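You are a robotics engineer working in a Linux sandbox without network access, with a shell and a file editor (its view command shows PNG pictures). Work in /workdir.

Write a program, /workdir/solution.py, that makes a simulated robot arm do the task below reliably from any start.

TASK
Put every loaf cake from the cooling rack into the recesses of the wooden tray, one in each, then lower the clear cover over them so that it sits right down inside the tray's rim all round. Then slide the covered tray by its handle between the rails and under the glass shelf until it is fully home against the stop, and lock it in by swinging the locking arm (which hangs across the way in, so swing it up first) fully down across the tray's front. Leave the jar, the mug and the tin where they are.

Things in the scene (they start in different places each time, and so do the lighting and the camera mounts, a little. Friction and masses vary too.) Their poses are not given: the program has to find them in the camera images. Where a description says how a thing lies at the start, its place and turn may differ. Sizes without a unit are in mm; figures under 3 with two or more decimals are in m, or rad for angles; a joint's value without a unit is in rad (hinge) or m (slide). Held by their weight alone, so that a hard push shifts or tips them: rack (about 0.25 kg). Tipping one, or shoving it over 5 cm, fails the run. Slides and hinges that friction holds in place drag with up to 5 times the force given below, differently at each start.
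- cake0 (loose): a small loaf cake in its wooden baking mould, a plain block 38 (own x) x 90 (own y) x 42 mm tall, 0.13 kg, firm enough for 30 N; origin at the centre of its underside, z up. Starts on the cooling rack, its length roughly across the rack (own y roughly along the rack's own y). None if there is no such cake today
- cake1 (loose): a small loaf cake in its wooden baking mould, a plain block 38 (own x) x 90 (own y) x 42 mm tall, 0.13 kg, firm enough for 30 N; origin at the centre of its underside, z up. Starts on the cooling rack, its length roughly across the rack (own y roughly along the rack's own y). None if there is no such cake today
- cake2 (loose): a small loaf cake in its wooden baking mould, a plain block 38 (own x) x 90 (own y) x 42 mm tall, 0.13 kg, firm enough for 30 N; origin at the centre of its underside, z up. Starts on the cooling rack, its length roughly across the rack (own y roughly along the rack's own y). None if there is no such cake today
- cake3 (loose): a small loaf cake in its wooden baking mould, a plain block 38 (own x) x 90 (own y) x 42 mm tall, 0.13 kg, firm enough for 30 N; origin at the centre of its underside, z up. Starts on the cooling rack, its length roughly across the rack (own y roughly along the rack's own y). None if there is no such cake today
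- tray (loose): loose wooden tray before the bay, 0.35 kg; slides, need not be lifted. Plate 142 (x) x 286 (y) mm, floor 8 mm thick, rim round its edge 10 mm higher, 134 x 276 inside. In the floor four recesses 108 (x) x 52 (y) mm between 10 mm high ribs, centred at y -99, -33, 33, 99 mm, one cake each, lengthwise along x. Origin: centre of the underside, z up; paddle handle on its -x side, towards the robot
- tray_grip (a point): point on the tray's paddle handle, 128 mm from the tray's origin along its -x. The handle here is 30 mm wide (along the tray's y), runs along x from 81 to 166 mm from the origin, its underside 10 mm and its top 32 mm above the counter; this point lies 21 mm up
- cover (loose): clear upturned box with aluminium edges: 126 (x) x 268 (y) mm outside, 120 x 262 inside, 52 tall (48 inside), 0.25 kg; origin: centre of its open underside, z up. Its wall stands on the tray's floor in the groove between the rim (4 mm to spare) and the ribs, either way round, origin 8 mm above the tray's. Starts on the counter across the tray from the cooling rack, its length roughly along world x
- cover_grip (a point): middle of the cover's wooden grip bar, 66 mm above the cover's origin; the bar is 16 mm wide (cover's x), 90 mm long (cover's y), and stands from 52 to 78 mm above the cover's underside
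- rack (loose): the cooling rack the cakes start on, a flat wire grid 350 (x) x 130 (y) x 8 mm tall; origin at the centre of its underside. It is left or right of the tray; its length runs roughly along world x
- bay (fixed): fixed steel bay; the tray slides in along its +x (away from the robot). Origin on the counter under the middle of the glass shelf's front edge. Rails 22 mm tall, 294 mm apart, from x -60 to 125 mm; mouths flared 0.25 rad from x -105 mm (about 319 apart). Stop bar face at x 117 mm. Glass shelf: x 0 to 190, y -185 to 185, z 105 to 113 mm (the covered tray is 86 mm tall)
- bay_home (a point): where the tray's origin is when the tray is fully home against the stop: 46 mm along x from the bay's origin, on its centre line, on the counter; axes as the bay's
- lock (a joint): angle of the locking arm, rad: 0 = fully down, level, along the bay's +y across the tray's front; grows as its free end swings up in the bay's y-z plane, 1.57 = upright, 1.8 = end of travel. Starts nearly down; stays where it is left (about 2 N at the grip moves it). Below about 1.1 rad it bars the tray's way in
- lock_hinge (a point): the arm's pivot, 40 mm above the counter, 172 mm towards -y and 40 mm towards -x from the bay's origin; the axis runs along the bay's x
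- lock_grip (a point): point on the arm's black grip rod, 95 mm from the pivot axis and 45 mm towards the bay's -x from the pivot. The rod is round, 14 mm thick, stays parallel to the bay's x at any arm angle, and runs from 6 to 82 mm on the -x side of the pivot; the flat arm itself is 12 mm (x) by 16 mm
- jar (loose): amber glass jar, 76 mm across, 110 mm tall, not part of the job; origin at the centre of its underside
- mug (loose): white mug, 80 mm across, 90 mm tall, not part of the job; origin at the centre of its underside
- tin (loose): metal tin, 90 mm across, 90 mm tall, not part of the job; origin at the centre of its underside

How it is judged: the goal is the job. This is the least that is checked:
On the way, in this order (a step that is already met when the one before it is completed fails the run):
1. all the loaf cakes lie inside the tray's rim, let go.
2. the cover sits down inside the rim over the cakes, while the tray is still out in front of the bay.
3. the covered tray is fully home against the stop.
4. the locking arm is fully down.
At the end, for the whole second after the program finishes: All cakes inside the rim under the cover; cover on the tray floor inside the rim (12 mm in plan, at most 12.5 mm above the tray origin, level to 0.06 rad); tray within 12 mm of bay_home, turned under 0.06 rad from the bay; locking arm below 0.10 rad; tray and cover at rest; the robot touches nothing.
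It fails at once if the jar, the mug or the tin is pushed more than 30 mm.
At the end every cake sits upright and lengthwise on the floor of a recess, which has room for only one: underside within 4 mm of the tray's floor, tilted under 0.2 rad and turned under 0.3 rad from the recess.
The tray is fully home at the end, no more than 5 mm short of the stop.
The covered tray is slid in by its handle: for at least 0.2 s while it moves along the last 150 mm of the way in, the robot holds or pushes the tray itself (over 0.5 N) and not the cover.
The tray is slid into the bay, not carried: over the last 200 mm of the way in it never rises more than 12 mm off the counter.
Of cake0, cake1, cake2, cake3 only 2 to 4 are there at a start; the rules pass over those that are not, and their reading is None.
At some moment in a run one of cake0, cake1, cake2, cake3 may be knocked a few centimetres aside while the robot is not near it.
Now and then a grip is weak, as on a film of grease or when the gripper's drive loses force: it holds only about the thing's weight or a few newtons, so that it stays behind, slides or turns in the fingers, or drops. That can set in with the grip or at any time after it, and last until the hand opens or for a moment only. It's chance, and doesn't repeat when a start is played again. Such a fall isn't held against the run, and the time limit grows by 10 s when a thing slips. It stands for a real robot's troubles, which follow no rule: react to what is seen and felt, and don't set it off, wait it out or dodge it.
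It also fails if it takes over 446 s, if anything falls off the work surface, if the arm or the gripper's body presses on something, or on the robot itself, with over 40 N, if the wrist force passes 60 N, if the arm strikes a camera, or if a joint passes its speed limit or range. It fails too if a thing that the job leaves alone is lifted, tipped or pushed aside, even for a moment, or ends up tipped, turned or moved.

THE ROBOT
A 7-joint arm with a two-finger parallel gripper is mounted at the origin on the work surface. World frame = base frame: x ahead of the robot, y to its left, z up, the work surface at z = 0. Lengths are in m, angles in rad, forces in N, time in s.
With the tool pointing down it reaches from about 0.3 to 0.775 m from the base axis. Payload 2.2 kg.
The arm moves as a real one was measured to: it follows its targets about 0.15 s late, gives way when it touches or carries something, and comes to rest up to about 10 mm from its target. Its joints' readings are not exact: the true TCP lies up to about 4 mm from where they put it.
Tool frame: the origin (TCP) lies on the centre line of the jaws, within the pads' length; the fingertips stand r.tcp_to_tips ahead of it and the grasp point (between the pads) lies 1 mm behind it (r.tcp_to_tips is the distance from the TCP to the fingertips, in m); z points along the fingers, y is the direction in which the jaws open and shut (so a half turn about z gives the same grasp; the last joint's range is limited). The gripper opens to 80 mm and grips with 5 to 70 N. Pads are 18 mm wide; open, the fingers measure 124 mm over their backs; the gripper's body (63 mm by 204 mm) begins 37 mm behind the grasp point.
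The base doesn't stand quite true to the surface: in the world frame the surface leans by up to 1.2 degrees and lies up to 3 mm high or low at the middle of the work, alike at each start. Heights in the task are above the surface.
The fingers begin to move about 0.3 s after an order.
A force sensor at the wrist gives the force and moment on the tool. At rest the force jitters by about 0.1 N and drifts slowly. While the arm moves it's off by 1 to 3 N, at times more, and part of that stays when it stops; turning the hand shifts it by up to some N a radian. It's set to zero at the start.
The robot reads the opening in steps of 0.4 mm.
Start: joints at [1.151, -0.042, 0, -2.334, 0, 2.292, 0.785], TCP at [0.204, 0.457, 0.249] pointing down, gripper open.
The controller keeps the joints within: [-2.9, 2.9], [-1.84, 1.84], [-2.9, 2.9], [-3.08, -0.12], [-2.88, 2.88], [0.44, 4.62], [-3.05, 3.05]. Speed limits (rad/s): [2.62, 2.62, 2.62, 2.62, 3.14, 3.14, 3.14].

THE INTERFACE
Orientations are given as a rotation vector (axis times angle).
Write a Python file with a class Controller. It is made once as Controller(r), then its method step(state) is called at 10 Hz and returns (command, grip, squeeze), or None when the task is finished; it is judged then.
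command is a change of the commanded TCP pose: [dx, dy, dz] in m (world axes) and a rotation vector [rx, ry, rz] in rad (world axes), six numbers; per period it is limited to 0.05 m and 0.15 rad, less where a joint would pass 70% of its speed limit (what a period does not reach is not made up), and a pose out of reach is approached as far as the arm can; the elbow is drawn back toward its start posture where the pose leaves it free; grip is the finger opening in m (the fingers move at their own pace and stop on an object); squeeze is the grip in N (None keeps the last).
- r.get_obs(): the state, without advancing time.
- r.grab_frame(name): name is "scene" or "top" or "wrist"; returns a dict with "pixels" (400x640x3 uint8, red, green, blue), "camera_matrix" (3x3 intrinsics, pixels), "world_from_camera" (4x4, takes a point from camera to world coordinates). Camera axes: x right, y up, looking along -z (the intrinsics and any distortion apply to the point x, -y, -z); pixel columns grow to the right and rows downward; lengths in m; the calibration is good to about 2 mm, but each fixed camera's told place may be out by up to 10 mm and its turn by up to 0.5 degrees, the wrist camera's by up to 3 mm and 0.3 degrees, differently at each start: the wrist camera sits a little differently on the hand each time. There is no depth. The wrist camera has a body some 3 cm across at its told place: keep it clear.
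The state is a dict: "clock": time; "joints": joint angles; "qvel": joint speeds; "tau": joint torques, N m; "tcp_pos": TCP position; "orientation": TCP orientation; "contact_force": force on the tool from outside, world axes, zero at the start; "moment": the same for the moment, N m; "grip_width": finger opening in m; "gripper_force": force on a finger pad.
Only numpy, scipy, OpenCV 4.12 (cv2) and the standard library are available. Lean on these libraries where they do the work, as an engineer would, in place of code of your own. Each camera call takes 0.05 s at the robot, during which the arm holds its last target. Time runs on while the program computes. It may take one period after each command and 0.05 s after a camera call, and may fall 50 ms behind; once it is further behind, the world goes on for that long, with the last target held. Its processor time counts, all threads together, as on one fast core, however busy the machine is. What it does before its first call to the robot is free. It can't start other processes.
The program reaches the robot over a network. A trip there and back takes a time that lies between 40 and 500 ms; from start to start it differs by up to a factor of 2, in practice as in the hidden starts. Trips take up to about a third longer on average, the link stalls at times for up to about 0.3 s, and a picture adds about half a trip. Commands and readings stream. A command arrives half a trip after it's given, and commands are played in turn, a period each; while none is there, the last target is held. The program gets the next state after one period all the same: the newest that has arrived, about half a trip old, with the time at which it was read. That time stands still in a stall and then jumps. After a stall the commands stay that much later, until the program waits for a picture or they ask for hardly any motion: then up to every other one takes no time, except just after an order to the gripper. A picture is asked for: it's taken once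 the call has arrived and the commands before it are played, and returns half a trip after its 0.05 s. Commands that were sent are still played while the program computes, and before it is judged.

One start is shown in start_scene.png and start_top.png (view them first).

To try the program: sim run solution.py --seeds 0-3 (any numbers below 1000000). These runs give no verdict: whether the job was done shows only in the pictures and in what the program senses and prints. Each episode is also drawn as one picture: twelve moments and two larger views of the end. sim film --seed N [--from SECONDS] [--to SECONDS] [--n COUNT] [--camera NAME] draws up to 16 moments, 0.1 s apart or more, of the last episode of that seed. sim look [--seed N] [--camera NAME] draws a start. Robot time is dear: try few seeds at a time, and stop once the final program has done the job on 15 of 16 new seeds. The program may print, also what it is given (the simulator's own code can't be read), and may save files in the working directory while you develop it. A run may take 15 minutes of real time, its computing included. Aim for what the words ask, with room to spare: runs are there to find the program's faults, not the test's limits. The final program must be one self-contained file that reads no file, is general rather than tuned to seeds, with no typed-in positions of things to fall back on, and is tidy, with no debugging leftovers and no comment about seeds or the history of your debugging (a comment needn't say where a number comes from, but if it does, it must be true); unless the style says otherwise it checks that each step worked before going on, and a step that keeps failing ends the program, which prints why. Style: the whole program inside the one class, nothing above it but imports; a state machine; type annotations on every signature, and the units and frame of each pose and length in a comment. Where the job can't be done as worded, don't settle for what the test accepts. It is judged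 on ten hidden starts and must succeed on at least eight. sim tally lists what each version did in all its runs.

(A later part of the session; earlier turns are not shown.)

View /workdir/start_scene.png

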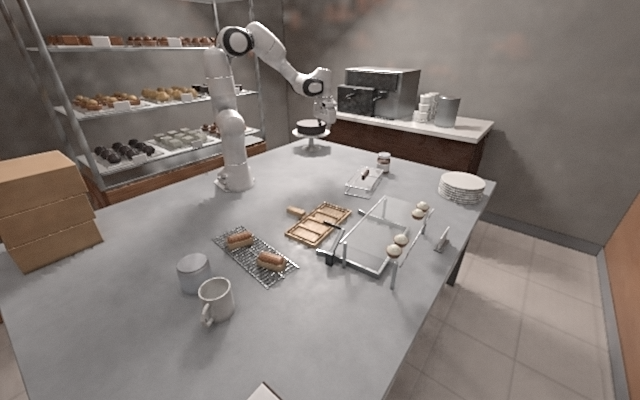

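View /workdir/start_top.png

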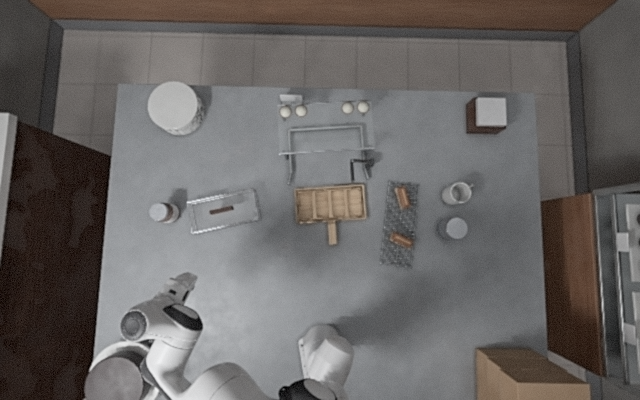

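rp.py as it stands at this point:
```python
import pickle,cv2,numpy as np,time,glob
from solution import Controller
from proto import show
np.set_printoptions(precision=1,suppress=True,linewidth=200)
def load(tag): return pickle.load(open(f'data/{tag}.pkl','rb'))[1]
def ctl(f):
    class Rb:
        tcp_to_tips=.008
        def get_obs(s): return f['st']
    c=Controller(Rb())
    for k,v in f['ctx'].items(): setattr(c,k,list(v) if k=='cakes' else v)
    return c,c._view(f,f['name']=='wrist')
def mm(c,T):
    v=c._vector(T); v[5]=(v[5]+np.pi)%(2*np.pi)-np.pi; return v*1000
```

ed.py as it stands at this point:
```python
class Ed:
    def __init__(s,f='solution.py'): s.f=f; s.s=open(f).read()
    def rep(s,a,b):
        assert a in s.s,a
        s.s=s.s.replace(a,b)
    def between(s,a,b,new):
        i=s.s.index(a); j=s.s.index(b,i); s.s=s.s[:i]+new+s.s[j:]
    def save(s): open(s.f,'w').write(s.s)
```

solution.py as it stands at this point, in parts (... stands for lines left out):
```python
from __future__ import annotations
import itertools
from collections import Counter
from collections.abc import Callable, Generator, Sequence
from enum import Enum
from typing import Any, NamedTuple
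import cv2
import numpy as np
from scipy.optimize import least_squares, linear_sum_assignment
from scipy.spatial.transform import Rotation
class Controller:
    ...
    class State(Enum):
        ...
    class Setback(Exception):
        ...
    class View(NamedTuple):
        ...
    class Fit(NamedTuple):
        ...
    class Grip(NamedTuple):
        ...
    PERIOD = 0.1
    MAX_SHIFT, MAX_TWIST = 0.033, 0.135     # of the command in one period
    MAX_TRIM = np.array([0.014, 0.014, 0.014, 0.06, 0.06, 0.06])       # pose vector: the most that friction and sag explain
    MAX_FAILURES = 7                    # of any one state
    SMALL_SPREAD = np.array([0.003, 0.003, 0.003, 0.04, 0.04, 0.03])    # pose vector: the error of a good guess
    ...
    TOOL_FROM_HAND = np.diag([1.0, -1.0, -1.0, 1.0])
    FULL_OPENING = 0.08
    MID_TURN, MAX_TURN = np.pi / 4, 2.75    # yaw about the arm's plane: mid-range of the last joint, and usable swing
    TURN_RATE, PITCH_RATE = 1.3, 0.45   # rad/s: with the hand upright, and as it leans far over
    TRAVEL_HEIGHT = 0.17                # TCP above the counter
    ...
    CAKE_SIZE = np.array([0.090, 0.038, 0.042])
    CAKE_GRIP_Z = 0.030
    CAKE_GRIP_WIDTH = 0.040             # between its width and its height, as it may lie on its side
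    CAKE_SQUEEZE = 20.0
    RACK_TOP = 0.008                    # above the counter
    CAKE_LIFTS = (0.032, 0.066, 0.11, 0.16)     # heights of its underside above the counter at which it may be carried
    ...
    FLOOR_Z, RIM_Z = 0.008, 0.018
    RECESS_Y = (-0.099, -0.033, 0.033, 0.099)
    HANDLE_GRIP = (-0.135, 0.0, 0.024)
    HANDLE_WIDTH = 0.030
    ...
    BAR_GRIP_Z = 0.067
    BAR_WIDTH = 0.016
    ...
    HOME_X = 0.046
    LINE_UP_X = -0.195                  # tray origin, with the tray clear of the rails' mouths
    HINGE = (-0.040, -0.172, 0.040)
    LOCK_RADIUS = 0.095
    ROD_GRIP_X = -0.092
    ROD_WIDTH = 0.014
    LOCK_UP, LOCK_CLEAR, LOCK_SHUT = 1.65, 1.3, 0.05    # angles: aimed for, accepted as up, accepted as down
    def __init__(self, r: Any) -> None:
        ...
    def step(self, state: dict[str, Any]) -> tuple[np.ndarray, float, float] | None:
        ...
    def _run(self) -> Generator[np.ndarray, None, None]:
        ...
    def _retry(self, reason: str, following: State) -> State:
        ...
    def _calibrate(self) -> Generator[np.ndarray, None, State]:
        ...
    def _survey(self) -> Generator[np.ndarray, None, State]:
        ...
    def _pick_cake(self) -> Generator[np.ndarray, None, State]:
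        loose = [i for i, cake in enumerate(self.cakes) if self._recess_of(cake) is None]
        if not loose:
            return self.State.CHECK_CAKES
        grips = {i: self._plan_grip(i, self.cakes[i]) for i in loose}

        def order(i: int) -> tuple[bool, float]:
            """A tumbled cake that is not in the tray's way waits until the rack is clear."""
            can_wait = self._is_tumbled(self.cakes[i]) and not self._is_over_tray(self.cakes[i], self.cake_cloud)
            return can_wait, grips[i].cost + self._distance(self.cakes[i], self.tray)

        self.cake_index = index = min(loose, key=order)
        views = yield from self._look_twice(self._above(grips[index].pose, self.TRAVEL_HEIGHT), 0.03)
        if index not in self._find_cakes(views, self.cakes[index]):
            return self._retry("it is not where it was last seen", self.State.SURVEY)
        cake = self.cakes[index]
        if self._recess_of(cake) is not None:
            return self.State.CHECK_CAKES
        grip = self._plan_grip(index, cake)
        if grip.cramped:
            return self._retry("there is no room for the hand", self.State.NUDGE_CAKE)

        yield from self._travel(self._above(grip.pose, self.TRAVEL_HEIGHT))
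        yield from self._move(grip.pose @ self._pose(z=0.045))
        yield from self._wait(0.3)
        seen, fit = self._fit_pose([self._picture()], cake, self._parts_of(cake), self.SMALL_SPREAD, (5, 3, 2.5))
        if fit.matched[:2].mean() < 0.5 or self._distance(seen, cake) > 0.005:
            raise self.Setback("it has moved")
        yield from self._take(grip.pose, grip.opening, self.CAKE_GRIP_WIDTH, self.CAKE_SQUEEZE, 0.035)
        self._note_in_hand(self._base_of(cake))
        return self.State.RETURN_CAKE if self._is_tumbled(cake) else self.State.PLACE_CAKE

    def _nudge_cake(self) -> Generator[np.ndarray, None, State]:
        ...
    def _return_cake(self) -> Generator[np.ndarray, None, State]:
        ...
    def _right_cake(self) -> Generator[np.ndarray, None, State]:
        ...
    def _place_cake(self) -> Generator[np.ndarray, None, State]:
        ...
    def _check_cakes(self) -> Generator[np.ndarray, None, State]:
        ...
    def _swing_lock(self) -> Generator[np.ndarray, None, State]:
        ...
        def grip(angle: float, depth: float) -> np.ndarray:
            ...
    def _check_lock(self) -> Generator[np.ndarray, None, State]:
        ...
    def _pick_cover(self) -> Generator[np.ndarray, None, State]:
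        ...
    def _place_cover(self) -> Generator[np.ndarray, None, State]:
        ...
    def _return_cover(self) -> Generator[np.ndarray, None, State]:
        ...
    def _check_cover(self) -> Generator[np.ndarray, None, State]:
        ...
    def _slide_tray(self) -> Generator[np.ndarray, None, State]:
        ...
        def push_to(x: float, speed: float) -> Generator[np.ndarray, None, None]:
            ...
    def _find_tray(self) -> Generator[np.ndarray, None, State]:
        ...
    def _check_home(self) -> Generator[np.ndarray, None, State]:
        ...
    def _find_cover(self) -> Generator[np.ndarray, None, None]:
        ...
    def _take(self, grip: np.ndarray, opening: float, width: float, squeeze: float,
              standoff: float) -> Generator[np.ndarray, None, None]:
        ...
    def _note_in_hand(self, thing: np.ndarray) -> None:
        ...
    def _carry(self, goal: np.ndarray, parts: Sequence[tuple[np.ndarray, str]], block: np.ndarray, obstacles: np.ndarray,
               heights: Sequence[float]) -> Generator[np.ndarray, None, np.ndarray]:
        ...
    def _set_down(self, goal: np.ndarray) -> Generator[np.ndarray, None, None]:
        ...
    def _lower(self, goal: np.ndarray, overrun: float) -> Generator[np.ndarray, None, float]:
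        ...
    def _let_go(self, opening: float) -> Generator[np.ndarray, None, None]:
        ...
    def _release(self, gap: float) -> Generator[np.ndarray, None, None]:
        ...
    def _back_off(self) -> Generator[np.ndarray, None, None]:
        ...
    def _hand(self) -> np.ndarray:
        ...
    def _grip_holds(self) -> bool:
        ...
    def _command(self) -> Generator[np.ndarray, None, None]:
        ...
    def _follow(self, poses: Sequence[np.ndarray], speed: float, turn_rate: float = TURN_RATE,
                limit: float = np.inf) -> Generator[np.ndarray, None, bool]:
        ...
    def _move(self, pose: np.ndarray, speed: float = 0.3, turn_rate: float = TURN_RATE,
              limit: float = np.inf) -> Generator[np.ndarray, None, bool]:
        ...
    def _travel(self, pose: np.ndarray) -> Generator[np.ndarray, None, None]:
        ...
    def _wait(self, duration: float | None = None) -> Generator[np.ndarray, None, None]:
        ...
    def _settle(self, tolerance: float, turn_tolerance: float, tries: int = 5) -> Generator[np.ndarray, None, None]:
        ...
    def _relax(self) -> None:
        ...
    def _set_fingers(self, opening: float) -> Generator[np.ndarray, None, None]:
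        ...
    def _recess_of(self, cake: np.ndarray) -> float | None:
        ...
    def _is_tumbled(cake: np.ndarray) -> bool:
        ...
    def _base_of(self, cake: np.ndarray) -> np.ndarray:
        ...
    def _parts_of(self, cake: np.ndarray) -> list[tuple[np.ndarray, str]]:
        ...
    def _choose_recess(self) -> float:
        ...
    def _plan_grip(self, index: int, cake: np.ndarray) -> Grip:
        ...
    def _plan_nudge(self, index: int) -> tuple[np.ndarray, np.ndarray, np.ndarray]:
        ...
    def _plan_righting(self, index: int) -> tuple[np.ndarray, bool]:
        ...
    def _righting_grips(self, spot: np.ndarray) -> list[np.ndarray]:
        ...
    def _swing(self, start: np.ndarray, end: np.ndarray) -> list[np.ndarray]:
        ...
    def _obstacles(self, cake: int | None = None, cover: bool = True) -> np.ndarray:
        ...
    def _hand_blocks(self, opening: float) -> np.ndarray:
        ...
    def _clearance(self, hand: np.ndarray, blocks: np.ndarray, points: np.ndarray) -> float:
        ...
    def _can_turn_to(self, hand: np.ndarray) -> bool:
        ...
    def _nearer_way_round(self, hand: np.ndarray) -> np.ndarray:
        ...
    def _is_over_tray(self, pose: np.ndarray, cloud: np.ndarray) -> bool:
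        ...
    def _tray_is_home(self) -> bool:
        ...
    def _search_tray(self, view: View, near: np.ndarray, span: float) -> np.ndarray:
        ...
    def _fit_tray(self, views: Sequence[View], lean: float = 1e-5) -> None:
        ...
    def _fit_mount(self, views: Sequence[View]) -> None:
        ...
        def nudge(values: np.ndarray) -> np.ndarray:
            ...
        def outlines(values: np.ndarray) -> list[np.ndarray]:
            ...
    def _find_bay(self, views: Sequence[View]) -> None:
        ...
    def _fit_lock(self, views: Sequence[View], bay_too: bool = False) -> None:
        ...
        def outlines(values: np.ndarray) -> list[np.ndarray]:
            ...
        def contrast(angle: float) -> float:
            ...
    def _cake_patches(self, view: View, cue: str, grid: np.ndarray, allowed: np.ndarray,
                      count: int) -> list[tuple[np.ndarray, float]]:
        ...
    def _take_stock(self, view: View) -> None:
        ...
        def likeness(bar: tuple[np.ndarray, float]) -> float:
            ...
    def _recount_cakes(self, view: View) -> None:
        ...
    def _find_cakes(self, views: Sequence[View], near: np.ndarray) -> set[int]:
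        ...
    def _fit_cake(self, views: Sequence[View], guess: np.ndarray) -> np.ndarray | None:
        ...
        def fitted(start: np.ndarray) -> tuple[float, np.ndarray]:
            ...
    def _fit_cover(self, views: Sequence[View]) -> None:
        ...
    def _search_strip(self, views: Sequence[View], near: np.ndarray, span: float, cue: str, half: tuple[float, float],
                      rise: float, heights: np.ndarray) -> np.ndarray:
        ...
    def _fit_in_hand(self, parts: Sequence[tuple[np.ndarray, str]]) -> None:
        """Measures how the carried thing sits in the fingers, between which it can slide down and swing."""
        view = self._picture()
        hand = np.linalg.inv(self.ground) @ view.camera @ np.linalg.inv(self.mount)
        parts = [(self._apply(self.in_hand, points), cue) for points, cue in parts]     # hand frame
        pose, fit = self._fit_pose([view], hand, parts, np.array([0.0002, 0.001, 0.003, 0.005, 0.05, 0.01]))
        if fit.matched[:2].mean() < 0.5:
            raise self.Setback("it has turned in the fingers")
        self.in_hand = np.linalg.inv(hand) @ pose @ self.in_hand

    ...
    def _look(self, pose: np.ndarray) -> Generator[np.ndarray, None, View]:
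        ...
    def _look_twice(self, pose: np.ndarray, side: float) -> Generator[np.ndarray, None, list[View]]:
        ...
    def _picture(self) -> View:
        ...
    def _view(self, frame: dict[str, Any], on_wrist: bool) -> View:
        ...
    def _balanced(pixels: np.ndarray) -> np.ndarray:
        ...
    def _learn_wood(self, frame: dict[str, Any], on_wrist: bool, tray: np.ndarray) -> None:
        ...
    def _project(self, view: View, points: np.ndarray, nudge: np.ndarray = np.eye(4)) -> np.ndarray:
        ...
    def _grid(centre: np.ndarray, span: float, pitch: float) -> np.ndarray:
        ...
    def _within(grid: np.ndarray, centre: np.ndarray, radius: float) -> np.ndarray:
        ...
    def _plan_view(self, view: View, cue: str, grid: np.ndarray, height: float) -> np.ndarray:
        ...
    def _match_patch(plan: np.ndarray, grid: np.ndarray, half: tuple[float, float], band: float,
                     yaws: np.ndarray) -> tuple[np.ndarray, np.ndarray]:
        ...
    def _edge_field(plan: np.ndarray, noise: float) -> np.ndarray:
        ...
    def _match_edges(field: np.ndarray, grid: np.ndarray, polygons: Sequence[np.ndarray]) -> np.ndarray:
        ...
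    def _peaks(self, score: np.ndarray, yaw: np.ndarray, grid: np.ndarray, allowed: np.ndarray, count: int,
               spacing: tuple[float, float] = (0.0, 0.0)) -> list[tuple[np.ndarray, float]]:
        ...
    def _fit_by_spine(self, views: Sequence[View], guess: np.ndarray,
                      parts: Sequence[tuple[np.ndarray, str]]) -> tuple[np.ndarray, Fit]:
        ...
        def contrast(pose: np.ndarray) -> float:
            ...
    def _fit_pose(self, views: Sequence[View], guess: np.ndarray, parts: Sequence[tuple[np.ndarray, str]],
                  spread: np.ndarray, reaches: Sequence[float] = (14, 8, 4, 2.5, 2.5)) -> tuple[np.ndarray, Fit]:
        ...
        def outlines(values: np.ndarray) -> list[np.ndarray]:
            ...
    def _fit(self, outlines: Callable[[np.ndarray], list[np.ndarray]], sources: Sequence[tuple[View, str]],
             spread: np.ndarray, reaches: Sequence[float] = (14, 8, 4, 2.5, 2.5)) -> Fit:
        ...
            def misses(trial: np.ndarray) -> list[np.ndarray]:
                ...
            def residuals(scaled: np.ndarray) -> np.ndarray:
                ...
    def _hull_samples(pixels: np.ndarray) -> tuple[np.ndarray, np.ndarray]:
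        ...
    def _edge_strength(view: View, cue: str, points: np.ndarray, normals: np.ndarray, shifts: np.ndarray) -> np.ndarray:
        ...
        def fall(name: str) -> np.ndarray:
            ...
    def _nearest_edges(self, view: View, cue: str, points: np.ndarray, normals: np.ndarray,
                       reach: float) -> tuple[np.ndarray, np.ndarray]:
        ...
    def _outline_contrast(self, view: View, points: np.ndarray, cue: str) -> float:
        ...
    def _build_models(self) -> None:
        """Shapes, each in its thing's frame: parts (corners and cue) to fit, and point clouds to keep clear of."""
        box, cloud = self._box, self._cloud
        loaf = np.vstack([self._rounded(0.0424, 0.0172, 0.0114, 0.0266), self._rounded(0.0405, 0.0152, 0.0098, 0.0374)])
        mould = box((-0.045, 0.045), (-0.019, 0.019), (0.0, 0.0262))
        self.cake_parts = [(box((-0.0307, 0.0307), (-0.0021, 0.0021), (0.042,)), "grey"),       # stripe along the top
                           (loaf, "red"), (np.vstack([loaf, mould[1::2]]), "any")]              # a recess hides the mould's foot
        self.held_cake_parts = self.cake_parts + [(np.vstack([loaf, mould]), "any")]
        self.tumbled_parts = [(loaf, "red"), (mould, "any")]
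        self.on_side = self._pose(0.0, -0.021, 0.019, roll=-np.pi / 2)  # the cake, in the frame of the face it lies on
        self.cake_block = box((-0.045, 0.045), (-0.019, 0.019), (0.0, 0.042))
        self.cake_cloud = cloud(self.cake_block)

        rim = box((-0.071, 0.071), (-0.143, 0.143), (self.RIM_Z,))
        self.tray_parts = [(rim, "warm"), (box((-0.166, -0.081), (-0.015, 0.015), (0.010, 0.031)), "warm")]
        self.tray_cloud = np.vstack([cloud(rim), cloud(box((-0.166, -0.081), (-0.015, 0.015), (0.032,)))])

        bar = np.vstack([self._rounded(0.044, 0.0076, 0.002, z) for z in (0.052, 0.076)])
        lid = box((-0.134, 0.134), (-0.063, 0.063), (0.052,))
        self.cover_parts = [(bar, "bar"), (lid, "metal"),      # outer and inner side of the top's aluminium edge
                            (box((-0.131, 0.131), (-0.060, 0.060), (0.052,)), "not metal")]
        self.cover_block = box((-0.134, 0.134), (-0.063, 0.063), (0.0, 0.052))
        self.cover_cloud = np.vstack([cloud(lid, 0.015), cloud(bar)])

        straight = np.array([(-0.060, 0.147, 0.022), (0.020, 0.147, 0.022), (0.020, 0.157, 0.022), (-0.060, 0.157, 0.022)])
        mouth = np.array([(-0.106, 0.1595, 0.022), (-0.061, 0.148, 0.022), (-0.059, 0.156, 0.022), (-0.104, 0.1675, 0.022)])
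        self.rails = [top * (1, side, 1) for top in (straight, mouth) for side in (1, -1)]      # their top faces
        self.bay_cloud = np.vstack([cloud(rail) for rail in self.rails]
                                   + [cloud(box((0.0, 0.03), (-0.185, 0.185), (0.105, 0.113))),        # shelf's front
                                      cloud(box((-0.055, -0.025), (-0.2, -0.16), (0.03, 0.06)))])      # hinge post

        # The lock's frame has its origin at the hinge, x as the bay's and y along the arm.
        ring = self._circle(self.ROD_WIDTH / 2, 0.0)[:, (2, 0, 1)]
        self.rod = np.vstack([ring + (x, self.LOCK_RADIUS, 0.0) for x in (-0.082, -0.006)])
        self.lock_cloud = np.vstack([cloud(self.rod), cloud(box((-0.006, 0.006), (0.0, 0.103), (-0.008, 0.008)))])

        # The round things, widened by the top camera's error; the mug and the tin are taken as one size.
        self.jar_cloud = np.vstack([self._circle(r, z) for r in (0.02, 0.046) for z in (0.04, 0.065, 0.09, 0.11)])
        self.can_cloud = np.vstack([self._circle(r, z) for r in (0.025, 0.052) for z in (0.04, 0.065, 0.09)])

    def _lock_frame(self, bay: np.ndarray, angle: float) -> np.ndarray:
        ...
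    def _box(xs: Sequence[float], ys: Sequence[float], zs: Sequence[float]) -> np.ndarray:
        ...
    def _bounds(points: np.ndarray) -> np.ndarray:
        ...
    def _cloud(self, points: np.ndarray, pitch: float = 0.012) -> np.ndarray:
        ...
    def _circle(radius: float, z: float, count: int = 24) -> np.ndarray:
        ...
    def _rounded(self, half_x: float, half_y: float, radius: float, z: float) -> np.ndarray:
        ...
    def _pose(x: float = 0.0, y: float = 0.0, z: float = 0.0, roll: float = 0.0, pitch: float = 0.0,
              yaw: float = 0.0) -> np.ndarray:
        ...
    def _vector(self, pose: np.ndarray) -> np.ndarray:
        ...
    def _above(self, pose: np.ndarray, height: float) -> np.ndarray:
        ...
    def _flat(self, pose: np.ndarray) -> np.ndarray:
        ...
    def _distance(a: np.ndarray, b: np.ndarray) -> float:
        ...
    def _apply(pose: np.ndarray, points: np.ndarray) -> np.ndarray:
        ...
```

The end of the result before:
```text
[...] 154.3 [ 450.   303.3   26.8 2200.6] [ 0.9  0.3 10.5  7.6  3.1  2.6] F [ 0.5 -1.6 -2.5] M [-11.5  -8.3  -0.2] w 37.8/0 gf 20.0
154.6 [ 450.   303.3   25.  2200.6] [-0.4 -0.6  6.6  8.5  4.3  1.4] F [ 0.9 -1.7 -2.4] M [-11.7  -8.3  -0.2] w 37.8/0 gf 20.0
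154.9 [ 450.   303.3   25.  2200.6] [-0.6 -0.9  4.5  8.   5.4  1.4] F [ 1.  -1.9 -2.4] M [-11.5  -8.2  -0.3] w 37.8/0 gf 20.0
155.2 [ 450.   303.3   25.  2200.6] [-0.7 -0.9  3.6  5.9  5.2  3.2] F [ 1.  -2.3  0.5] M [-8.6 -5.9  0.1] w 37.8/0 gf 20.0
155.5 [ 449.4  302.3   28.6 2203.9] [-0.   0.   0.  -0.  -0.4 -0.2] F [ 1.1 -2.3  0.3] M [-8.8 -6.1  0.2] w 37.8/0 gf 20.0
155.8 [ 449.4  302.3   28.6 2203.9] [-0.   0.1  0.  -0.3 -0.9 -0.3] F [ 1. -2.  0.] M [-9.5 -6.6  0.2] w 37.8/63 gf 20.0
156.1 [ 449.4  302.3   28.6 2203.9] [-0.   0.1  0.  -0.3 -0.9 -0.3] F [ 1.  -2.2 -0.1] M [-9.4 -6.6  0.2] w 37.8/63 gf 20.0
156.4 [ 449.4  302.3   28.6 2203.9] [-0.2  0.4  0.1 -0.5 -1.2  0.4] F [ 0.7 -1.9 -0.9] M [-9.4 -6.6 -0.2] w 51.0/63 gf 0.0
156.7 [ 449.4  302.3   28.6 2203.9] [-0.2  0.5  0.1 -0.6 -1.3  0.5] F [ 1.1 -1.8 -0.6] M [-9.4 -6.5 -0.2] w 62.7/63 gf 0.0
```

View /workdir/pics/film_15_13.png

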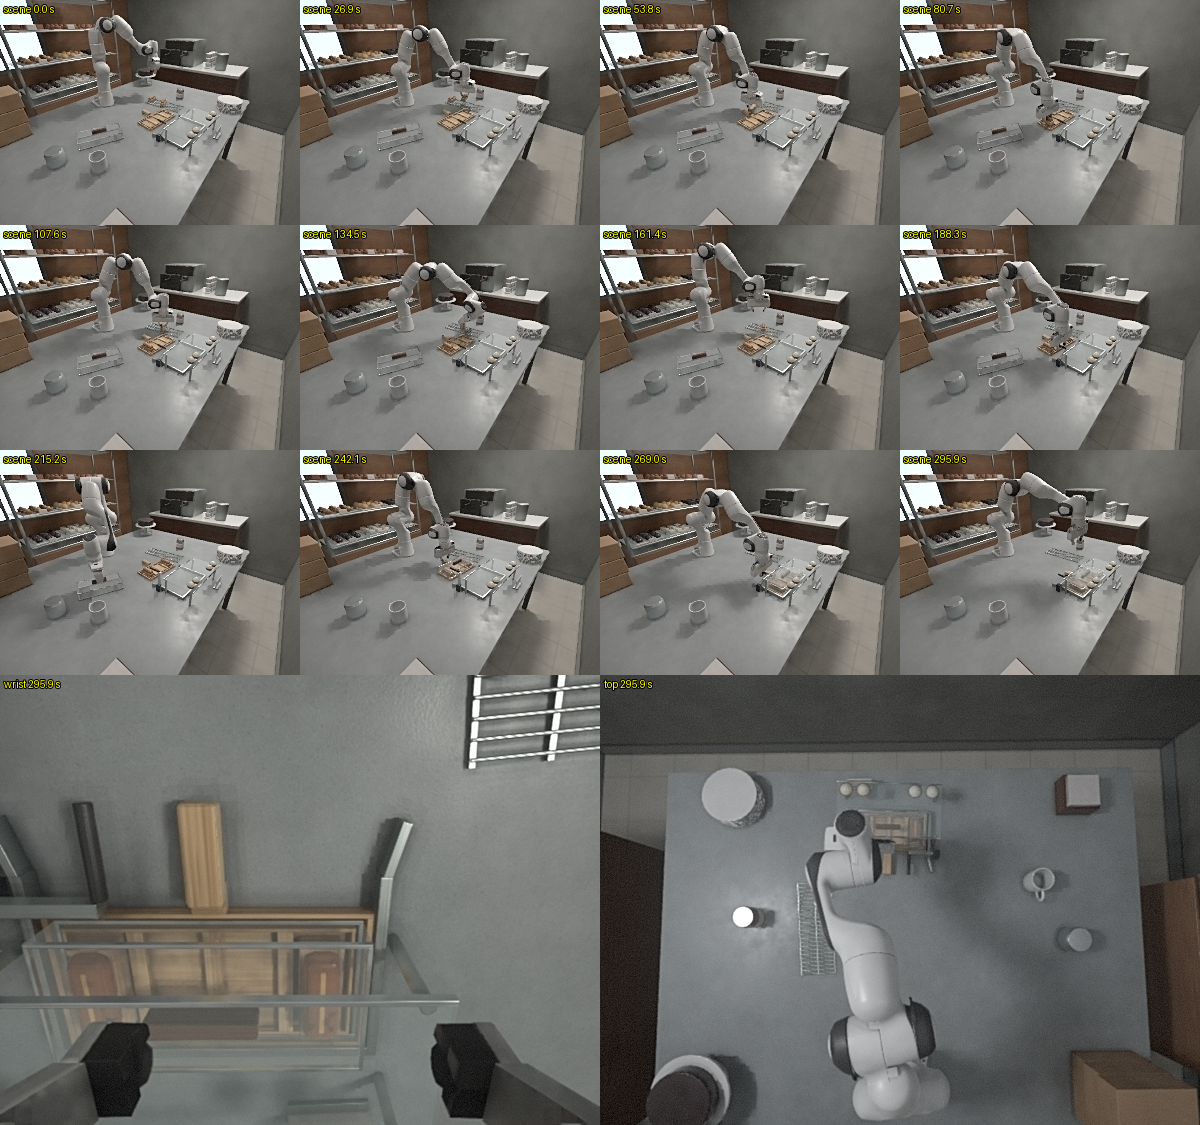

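```bash
cd /workdir && cat > t12.py <<'E'
from rp import *
F=load('694106')
ims=[]
def draw(c,v,f,T,parts):
    z=3; im=cv2.resize(f['pixels'][...,::-1],None,fx=z,fy=z,interpolation=cv2.INTER_CUBIC)
    for P,_ in parts:
        p=c._project(v,c._apply(T,P)); cv2.polylines(im,[np.int32((cv2.convexHull(p.astype(np.float32))*z+(z-1)/2)*16)],True,(0,255,0),1,cv2.LINE_AA,4)
    m=(p.mean(0)*z).astype(int); im=cv2.copyMakeBorder(im,400,400,400,400,0); return im[m[1]+50:m[1]+750,m[0]+150:m[0]+650]
c,v=ctl(F[26]); c.obs=F[27]['st']; w=c._view(F[27],True)
near=c._pose(*F[26]['st']['tcp_pos']); grid=c._grid(near,.22,.002)
for p,s in c._cake_patches(v,'red',grid,c._within(grid,near,.08),1):
    T=c._fit_cake([v,w],p); print(mm(c,T))
    for k in range(3):
        T,fit=c._fit_pose([v,w],T,c.tumbled_parts,c.SMALL_SPREAD,(5,3,2.5)); print(mm(c,T),fit.matched*100)
c.obs=F[28]['st']; u=c._view(F[28],True)
ims=[draw(c,a,F[i],T,c.tumbled_parts) for a,i in((v,26),(w,27),(u,28))]
cv2.imwrite('m.png',np.hstack(ims))
E
python3 t12.py
```

View /workdir/m.png

```text
[  441.4   168.3    19.6 -1499.4    18.9  1846.1]
[  441.3   168.4    19.4 -1493.4    38.2  1846.6] [86.5 89.  86.1 76. ]
[  441.2   168.4    19.4 -1491.     42.3  1847.3] [86.5 87.9 87.8 74.4]
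[  441.1   168.4    19.  -1479.5    43.2  1847.7] [84.3 79.3 92.2 74.4]
```

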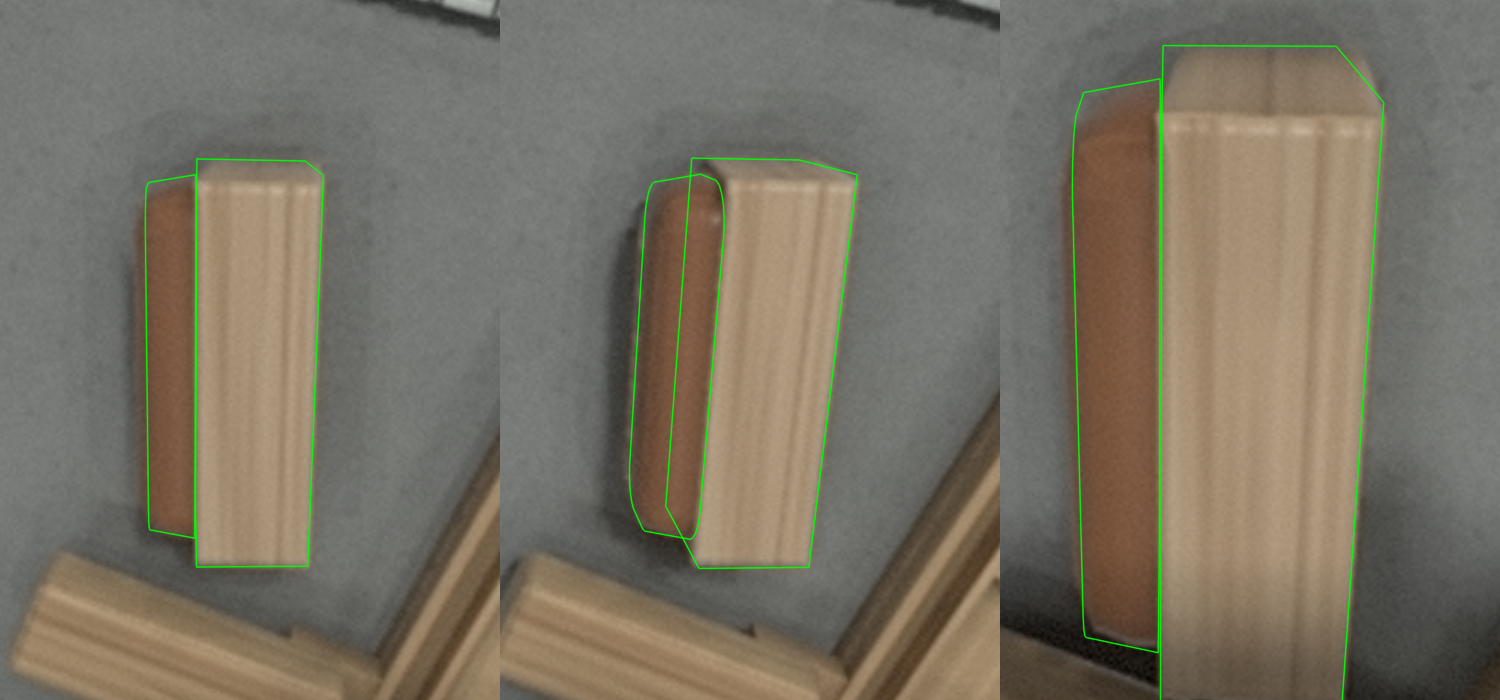

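```bash
cd /workdir && cat > t13.py <<'E'
from rp import *
F=load('694106')
for hx,hy,rr,z in [(None,)*4,(.036,.010,.008,.040),(.034,.008,.006,.041),(.036,.011,.008,.041),(.038,.012,.008,.040),(.033,.006,.004,.0418)]:
  for tz in (.0374,.035):
    out=[]
    def setm(c):
        loaf=np.vstack([c._rounded(0.0424, 0.0172, 0.0114, 0.0266), c._rounded(0.0405, 0.0152, 0.0098, tz)]+([c._rounded(hx,hy,rr,z)] if hx else []))
        c.tumbled_parts[0]=(loaf,'red')
    for i in range(len(F)-2):
      f,g=F[i],F[i+1]
      if f.get('cur')=='_pick_cake' and g.get('cur')==f['cur'] and g['st']['clock']-f['st']['clock']<2.3 and 42<f['st']['clock']<95 and abs(f['st']['tcp_pos'][2]-g['st']['tcp_pos'][2])<.02:
        c,v=ctl(f); setm(c); c.obs=g['st']; w=c._view(g,True)
        near=c._pose(.43,.17); grid=c._grid(near,.22,.002)
        for p,s in c._cake_patches(v,'red',grid,c._within(grid,near,.05),1):
            T=c._fit_cake([v,w],p)
            if T is None or not c._is_tumbled(T): continue
            T2,fit=c._fit_pose([v,w],T,c.tumbled_parts,c.SMALL_SPREAD,(2.5,))
            c.obs=F[i+2]['st']; T3,f3=c._fit_pose([c._view(F[i+2],True)],T,c.tumbled_parts,c.SMALL_SPREAD,(5,3,2.5))
            out.append((i,mm(c,c._base_of(T))[2:5].round(0).tolist(),(fit.matched*100).astype(int).tolist(),(f3.matched*100).astype(int).tolist()))
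    c,v=ctl(F[29]); setm(c); c._picture=lambda: v
    o=c._fit_pose
    def spy(*a):
        r=o(*a); out.append((r[1].matched*100).astype(int).tolist()); return r
    c._fit_pose=spy
    try: c._fit_in_hand([(c._apply(c.on_side,p),q) for p,q in c.tumbled_parts])
    except Exception as e: pass
    print(hx,hy,z,tz,*out,mm(c,c.in_hand))
E
python3 t13.py
```

```text
None None None 0.0374 (16, [1.0, 63.0, -4.0], [88, 43, 69, 94], [73, 67]) (26, [2.0, 72.0, 19.0], [82, 85, 89, 73], [72, 68]) [49, 56] [  0.3   2.6 -30.3  11.   -7.1 -33.2]
None None None 0.035 (16, [4.0, 189.0, -82.0], [86, 81, 55, 77], [67, 50]) (26, [3.0, 79.0, 1.0], [71, 89, 91, 71], [75, 70]) [61, 58] [  0.5   2.9 -29.5  13.   -5.1 -34.4]
0.036 0.01 0.04 0.0374 (16, [1.0, 19.0, 15.0], [95, 57, 61, 80], [47, 80]) (26, [1.0, 69.0, 45.0], [91, 97, 93, 75], [46, 78]) [49, 73] [ -0.7   1.  -32.1  -6.1  24.5 -24.1]
0.036 0.01 0.04 0.035 (16, [1.0, 33.0, 40.0], [89, 58, 67, 94], [55, 76]) (26, [2.0, 90.0, 45.0], [93, 89, 93, 71], [57, 81]) [58, 65] [ -0.7   1.5 -32.4  -0.1  28.6 -35. ]
0.034 0.008 0.041 0.0374 (16, [1.0, -29.0, 33.0], [88, 70, 73, 79], [35, 86]) (26, [1.0, 93.0, 52.0], [77, 81, 94, 75], [34, 73]) [51, 67] [ -1.    1.2 -33.   -3.1  31.3 -31.1]
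0.034 0.008 0.041 0.035 (16, [1.0, -39.0, 40.0], [80, 62, 82, 79], [36, 81]) (26, [2.0, 90.0, 43.0], [84, 75, 93, 71], [45, 82]) [50, 65] [ -1.    1.3 -33.   -1.5  33.  -35.1]
0.036 0.011 0.041 0.0374 (16, [0.0, -51.0, 36.0], [86, 71, 92, 82], [50, 62]) (26, [1.0, 50.0, 51.0], [57, 95, 93, 70], [45, 73]) [33, 70] [ -0.8   1.1 -32.4  -6.6  24.3 -27.6]
0.036 0.011 0.041 0.035 (16, [0.0, -47.0, 45.0], [86, 61, 90, 82], [46, 61]) (26, [1.0, 57.0, 62.0], [70, 75, 95, 74], [53, 75]) [37, 63] [ -0.7   1.7 -32.6   0.3  27.1 -37.9]
0.038 0.012 0.04 0.0374 (16, [1.0, -50.0, 30.0], [87, 68, 91, 81], [50, 85]) (26, [2.0, 66.0, 49.0], [81, 97, 91, 75], [46, 75]) [42, 66] [ -1.    1.3 -33.2  -1.4  30.7 -34. ]
0.038 0.012 0.04 0.035 (16, [1.0, -49.0, 37.0], [74, 70, 90, 83], [46, 76]) (26, [2.0, 88.0, 52.0], [89, 86, 93, 75], [48, 79]) [52, 66] [ -1.    1.4 -33.2   0.1  34.4 -36.2]
0.033 0.006 0.0418 0.0374 (16, [1.0, -44.0, 36.0], [92, 68, 87, 82], [39, 82]) (26, [1.0, 52.0, 52.0], [68, 93, 93, 68], [44, 68]) [40, 71] [ -0.6   1.3 -32.1  -2.9  19.6 -27. ]
0.033 0.006 0.0418 0.035 (16, [1.0, -44.0, 39.0], [81, 61, 89, 82], [27, 76]) (26, [2.0, 91.0, 36.0], [83, 65, 93, 70], [65, 74]) [30, 54] [  0.1   0.  -30.5   0.7  -1.3   0. ]
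```

```bash
cd /workdir && cat > e5.py <<'E'
from ed import Ed
e=Ed()
e.rep('''        self.tumbled_parts = [(loaf, "red"), (mould, "any")]
''','''        dome = np.vstack([self._rounded(*ring) for ring in ((0.0424, 0.0172, 0.0114, 0.0266), (0.0405, 0.0152, 0.0098, 0.035),
                                                            (0.036, 0.010, 0.008, 0.0395))])      # the loaf seen from the side
        self.tumbled_parts = [(dome, "red"), (mould, "any")]
''')
e.rep('if fit.matched[:2].mean() < 0.5 or','if fit.matched[:2].mean() < 0.45 or')
e.rep('if fit.matched[:2].mean() < 0.5:','if fit.matched[:2].mean() < 0.45:')
e.save()
E
python3 e5.py; source injf.sh; inj 22,31 "[('_place_cake','y',0.07,0.5,0.006),('_place_cover','y',0.04,0.5,0.006),('_slide_tray','t',9,99,0.003)]"
```

```text
seed 22: ran (204.0 s, 8.97 s of it while the program computed)
  peaks (forces smoothed over 0.04 s; joint_speed as a share of its limit): {'wrist_N': 20.86, 'joint_speed': 0.52}
  printed:
    INJECT 29.6 _place_cake y 0.07
    38 s: trouble trying to put a cake into a recess: it slipped out of the fingers
    41 s: trouble trying to check the cakes: the last one moved does not sit in a recess
    92 s: trouble trying to check the cakes: the last one moved does not sit in a recess
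    137 s: trouble trying to pick up the cover: the fingers shut to 16 mm with 9 N
    INJECT 150.4 _place_cover y 0.04
    156 s: trouble trying to lower the cover into the tray: it slipped out of the fingers
    INJECT 176.0 _slide_tray t 9
    202 s: done; 2 cakes are covered, home and locked in
    TAG 472554 cakes [ -0.4  32.3  10.2  13.6 -25.6   1.4] [ -4.6  98.9   8.4  -7.7 -14.1  -7.7] cover [   3.     1.9    7.9   -5.    -3.4 1565.6] tray [ 70.5   1.5  -0.    0.   -0.  -12.1] lock -0.021
seed 31: ran (296.72 s, 13.02 s of it while the program computed)
  peaks (forces smoothed over 0.04 s; joint_speed as a share of its limit): {'wrist_N': 17.25, 'joint_speed': 0.56}
  printed:
    INJECT 29.2 _place_cake y 0.07
    37 s: trouble trying to put a cake into a recess: it slipped out of the fingers
    INJECT 129.4 _place_cover y 0.04
    135 s: trouble trying to lower the cover into the tray: it slipped out of the fingers
    138 s: trouble trying to check the cover: it is not down inside the rim
    195 s: trouble trying to check the cover: it is not down inside the rim
    INJECT 269.4 _slide_tray t 9
    295 s: done; 3 cakes are covered, home and locked in
    TAG 627623 cakes [  5.2  27.5   8.  -10.5 -23.3  43.8] [   -2.6    99.9     8.4   -25.9     5.7 -3141.6] [ -1.7 -94.9   8.3 -27.3 -16.6  42.1] cover [  -2.6    0.4    8.     5.9    0.7 1569.2] tray [75.4  1.2 -0.1 -0.  -0.  -2.3] lock -0.021
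seed 22 drawn, picture: /workdir/pics/film_17_22.png
seed 31 drawn, picture: /workdir/pics/film_17_31.png
2 run
```

```bash
cd /workdir && for t in 472554 627623; do cut -c1-200 data/$t.txt | sed -n '/_slide_tray/,$p'; done; grep -v fit# data/472554.txt | cut -c1-200 | sed -n '/^3[0-9]\./,/^12[0-9]\./p'; grep -v fit# data/627623.txt | cut -c1-200 | sed -n '/^12[0-9]\./,/^26[0-9]\./p'
```

View /workdir/pics/film_17_31.png

```text
159.4 == _slide_tray
164.1   settle 1.6s [-0.2  1.9  2.4  1.  -1.9  0.2] trim [ 4.6  0.5 -1.  -4.2 22.9  7.4]
165.8   settle 0.1s [-0.5  2.1  1.8 -0.1 -1.  -1.2] trim [ 4.6  0.5 -1.  -4.2 22.9  7.4]
170.5   settle 0.9s [ 1.   1.   1.4 -5.6  5.3  5.9] trim [  5.5  -0.1  -2.9  -3.7  -3.6 -11. ]
181.4 tray in bay [72.9  1.9 -0.3  0.  -0.  -5. ] lock 1.472
181.4 == _check_home
183.3   fit#42 ['warm', 'warm'] [95 63] [ 79 100] [-7.1 -0.8  0.5  0.   0.  -3.8]
183.3 tray in bay [65.8  1.1  0.2  0.  -0.  -8.8] lock 1.472
183.3 == _swing_lock
186.3   settle 1.4s [-0.3  0.4  0.3  3.6 -3.1 -1.8] trim [ 4.5 -2.1 -1.7  1.6 25.7 15. ]
187.8   settle 0.1s [-0.2  0.9 -0.6  1.3 -0.7 -1.1] trim [ 4.5 -2.1 -1.7  1.6 25.7 15. ]
198.6 == _check_lock
202.4   fit#44 ['dark', 'dark'] [93 88] [100 100] [  0.1  -0.4  -0.    0.   -0.   -0.  -30.5]
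202.4   fit#44 ['warm', 'warm', 'warm'] [73 76 37 48] [ 85  83 100 100] [ 4.7  0.4  0.3  0.   0.  -3.3]
202.4 tray in bay [ 70.5   1.5  -0.    0.   -0.  -12.1] lock -0.021
252.8 == _slide_tray
257.4   settle 1.5s [-0.4  1.9  2.3  1.8 -2.1  1.1] trim [ 4.8  0.7 -1.2 -6.4 21.7  8.4]
259.0   settle 0.1s [-0.4  2.2  1.6  2.1 -1.5  1.5] trim [ 4.8  0.7 -1.2 -6.4 21.7  8.4]
263.6   settle 0.9s [ 0.8  1.5  1.6 -4.6  7.2 -5.6] trim [ 5.6 -0.6 -2.9 -1.9  0.6 21.9]
274.2 tray in bay [72.9  3.5  0.1 -0.  -0.  17. ] lock 1.558
274.2 == _check_home
276.2   fit#60 ['warm', 'warm'] [88 56] [ 76 100] [ -2.4  -2.    0.2   0.   -0.  -14.7]
276.2 tray in bay [70.6  1.4  0.3 -0.  -0.   2.3] lock 1.558
276.2 == _swing_lock
279.4   settle 1.5s [-0.1  0.2  0.4  6.9 -3.1  0.9] trim [ 4.8 -1.4 -1.7 -7.5 28.7 11.6]
280.8   settle 0.1s [-0.2  0.6 -0.6  3.7 -1.5  0.6] trim [ 4.8 -1.4 -1.7 -7.5 28.7 11.6]
291.4 == _check_lock
295.0   fit#62 ['dark', 'dark'] [91 89] [100 100] [ 0.9 -0.1  0.   0.   0.  -0.4 14.1]
295.0   fit#62 ['warm', 'warm', 'warm'] [78 90 43 62] [ 83  81 100 100] [ 4.8 -0.2 -0.2  0.   0.  -4.6]
295.0 tray in bay [75.4  1.2 -0.1 -0.  -0.  -2.3] lock -0.021
31.1 SETBACK it slipped out of the fingers
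31.1 == _back_off
37.8 == _check_cakes
41.1 [-27.1  26.   14.8 -17.5 140.7  -7.6] [  84.8  295.3    8.1    0.     0.  1680.4]
41.1 == _pick_cake
49.4   settle 1.4s [-1.8  0.5  1.3 -1.8 -4.5  0.1] trim [ 3.8 -2.6 -1.8 23.4  5.  -5.4]
51.1   settle 0.1s [ -1.9  -0.    1.2  -0.8 -13.9  -1.1] trim [ 3.8 -2.6 -1.8 23.4  5.  -5.4]
52.3 == _place_cake
53.9   in hand [   -2.5    -0.3   -31.4    11.4   -12.  -3140.6]
55.8   in hand [   -2.6    -0.6   -31.1    19.7   -16.8 -3139.4]
57.5   settle 1.4s [-0.5 -1.2  0.6 10.5 -3.7  0.8] trim [ 6.7 -0.3 -1.6  4.6 21.6 -3.8]
59.4   lowered 0.1 [-1.  -0.2  3.1] [-0.5 -1.3  3.1  9.7 -3.5  1.1]
61.3 == _check_cakes
64.7 [ -0.8  31.3   9.9 -18.2 -13.1   3.5] [  84.2  295.4    8.2    0.     0.  1681.7]
64.7 == _pick_cake
73.3   settle 1.4s [-0.4 -0.2  0.5 -1.4  6.8  3.1] trim [  5.5   4.1  -2.4 -15.8 -12.  -14.9]
75.1   settle 0.1s [ 0.5  0.4  0.8 -3.1  6.3  2. ] trim [  5.5   4.1  -2.4 -15.8 -12.  -14.9]
76.3 == _place_cake
77.6   in hand [ -0.2   0.  -30.5   1.5   4.1   0.9]
80.8   in hand [ -0.1  -0.4 -31.6  -8.2 -12.7   5. ]
85.1   settle 4.0s [ 1.1  0.2 -0.5 -0.4 -1.4  0.1] trim [ 1.  -0.5  5.5 -3.6 26.4  9.2]
87.1   lowered 3.5 [-0.1  0.1  0.1] [-4.5 -0.6  6.5 -0.8 -0.   0. ]
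88.8 == _check_cakes
92.1 [ -0.9  31.1  10.  -23.2 -12.3   2.5] [  -0.4   99.    10.2   15.  -109.9  -41.3]
92.1 == _pick_cake
96.2 == _check_cakes
100.0 [ -0.3  32.2   9.8   8.7 -33.1  -0.3] [ -4.8  98.7   8.6  -9.1 -16.9 -10.8]
100.0 == _swing_lock
104.4   settle 2.3s [ 0.1  0.6 -0.4 -1.7  0.4 -4.5] trim [  8.3  -0.9  -3.1 -16.   28.4   2.9]
105.9   settle 0.1s [ 1.1  0.9 -0.3 -4.7  2.5 -5.3] trim [  8.3  -0.9  -3.1 -16.   28.4   2.9]
112.8 == _check_lock
116.3 tray in bay [-200.    12.3   -0.3    0.    -0.    44.7] lock 1.472
116.3 == _check_cakes
119.9 [ -0.4  32.3  10.2  13.6 -25.6   1.4] [ -4.6  98.9   8.4  -7.7 -14.1  -7.7]
119.9 == _pick_cover
129.1   settle 2.4s [-1.   1.4  2.2  0.8 -3.3 -6.5] trim [  2.8  -5.1  -0.4 -12.7  11.4  11.7]
122.5   settle 2.9s [-1.5  1.4  2.7  1.1 -3.   0.1] trim [ 2.9 -5.8 -0.6 -4.8 18.9 -5.9]
124.0   settle 0.1s [-1.1  0.8  2.2  2.8  0.2 -0.1] trim [ 2.9 -5.8 -0.6 -4.8 18.9 -5.9]
125.3 == _place_cover
127.5   in hand [ -1.5   0.5 -69.3  -2.1   3.7  -2.6]
130.8 SETBACK it slipped out of the fingers
130.8 == _back_off
134.5 == _check_cover
137.6 cover [  -8.2   15.6   18.     4.2    1.7 1628. ]
137.6 == _pick_cover
144.3   settle 1.4s [-1.2  0.4  1.2  2.5 -0.7 -5.9] trim [  4.   -0.9  -0.1 -15.6   1.7   6.5]
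145.8   settle 0.1s [-1.7  0.5  2.4  1.1 -1.9 -5.8] trim [  4.   -0.9  -0.1 -15.6   1.7   6.5]
147.1 == _return_cover
149.3   in hand [ -1.    0.6 -69.8  -0.8   2.6   0.8]
155.2   settle 2.5s [ -0.8   1.4   2.   -1.9  -6.1 -11.2] trim [  4.1  -6.1   1.2 -15.2  13.5   9. ]
157.1   lowered 1.0 [-0.3  0.4  3.5] [-0.7  1.3  6.  -2.  -3.4 -2.7]
159.1 == _check_cakes
163.4 [  4.9  28.    8.1   2.1 -20.1  41.5] [  -2.4  101.1    8.6  -55.    12.1 3135.1] [ -1.9 -94.6   8.3 -19.7  -6.9  41.2]
163.4 == _pick_cover
172.4   settle 2.0s [-1.5  1.5  2.5  1.  -3.7  0.4] trim [ 2.7 -5.6 -0.7 -4.9 18.5 -5.9]
173.9   settle 0.1s [-1.3  0.9  2.2  3.   0.1 -0.1] trim [ 2.7 -5.6 -0.7 -4.9 18.5 -5.9]
175.2 == _place_cover
176.9   in hand [ -1.6   0.6 -69.3   0.5   1.8  -1.9]
180.5   in hand [ -1.7   0.7 -69.3  -0.2   2.7  -2.1]
183.0   settle 1.5s [-0.5  0.   0.3  0.6 -0.9  5.1] trim [ 5.6 -1.2  0.7 -6.9  5.6 -4.8]
183.7   in hand [ -1.7   0.7 -69.3  -0.2   2.9  -1.9]
188.1   settle 2.9s [ 0.7 -0.1 -1.   0.2 -0.1 -0.5] trim [  3.6  -0.4   0.4 -24.1   1.4 -18.2]
190.0   lowered -0.1 [-0.5  0.3  2.4] [-1.7  0.3  2.9 -1.4 -0.5 -1. ]
191.8 == _check_cover
195.2 cover [  -1.6   17.2    8.6    3.    10.9 1570.7]
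195.2 == _pick_cover
201.8   settle 1.3s [-1.6  0.4  2.2  2.7  5.8 -0.4] trim [  4.6  -0.5  -0.8 -15.6  -8.2   7.9]
203.3   settle 0.1s [-1.2 -0.3  2.   1.6  6.3  0.3] trim [  4.6  -0.5  -0.8 -15.6  -8.2   7.9]
204.6 == _return_cover
206.7   in hand [  0.6   0.5 -69.1  -2.4  -6.   -1.7]
212.7   settle 2.5s [-0.9  1.6  1.7 -0.9 -5.8 -8.1] trim [  4.2  -5.9   1.1 -16.9  11.6   9.9]
214.6   lowered 1.1 [-0.6  0.8  4.5] [-0.6  1.4  6.1 -3.4 -4.4 -4.6]
216.7 == _check_cakes
220.9 [  5.2  27.5   8.  -10.5 -23.3  43.8] [   -2.6    99.9     8.4   -25.9     5.7 -3141.6] [ -1.7 -94.9   8.3 -27.3 -16.6  42.1]
220.9 == _pick_cover
229.4   settle 1.7s [-1.8  1.6  2.5  1.6 -3.8  0.1] trim [ 2.7 -5.7 -1.  -4.3 18.  -5.8]
230.9   settle 0.2s [-1.3  0.8  1.8  3.5 -0.5 -0.2] trim [ 2.7 -5.7 -1.  -4.3 18.  -5.8]
232.0 == _place_cover
233.7   in hand [ -1.6   0.6 -69.    0.3   3.5  -3.6]
237.1   in hand [ -1.7   0.7 -69.   -0.4   3.8  -3.8]
239.7   settle 1.6s [-0.2 -0.1  0.3 -1.5 -0.3  4.4] trim [ 5.4 -1.2  0.7 -4.9  5.5 -4.1]
240.2   in hand [ -1.7   0.6 -69.   -0.6   3.9  -4. ]
245.5   settle 3.7s [ 0.7 -0.  -1.   0.2 -0.1 -0.5] trim [  2.8  -0.3   1.6 -24.2   1.3 -14.9]
247.4   lowered -0.1 [-0.5  0.2  2. ] [-2.5  0.3  2.9 -1.3 -0.4 -1. ]
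249.4 == _check_cover
252.8 cover [  -2.6    0.4    8.     5.9    0.7 1569.2]
252.8 == _slide_tray
257.4   settle 1.5s [-0.4  1.9  2.3  1.8 -2.1  1.1] trim [ 4.8  0.7 -1.2 -6.4 21.7  8.4]
259.0   settle 0.1s [-0.4  2.2  1.6  2.1 -1.5  1.5] trim [ 4.8  0.7 -1.2 -6.4 21.7  8.4]
263.6   settle 0.9s [ 0.8  1.5  1.6 -4.6  7.2 -5.6] trim [ 5.6 -0.6 -2.9 -1.9  0.6 21.9]
```

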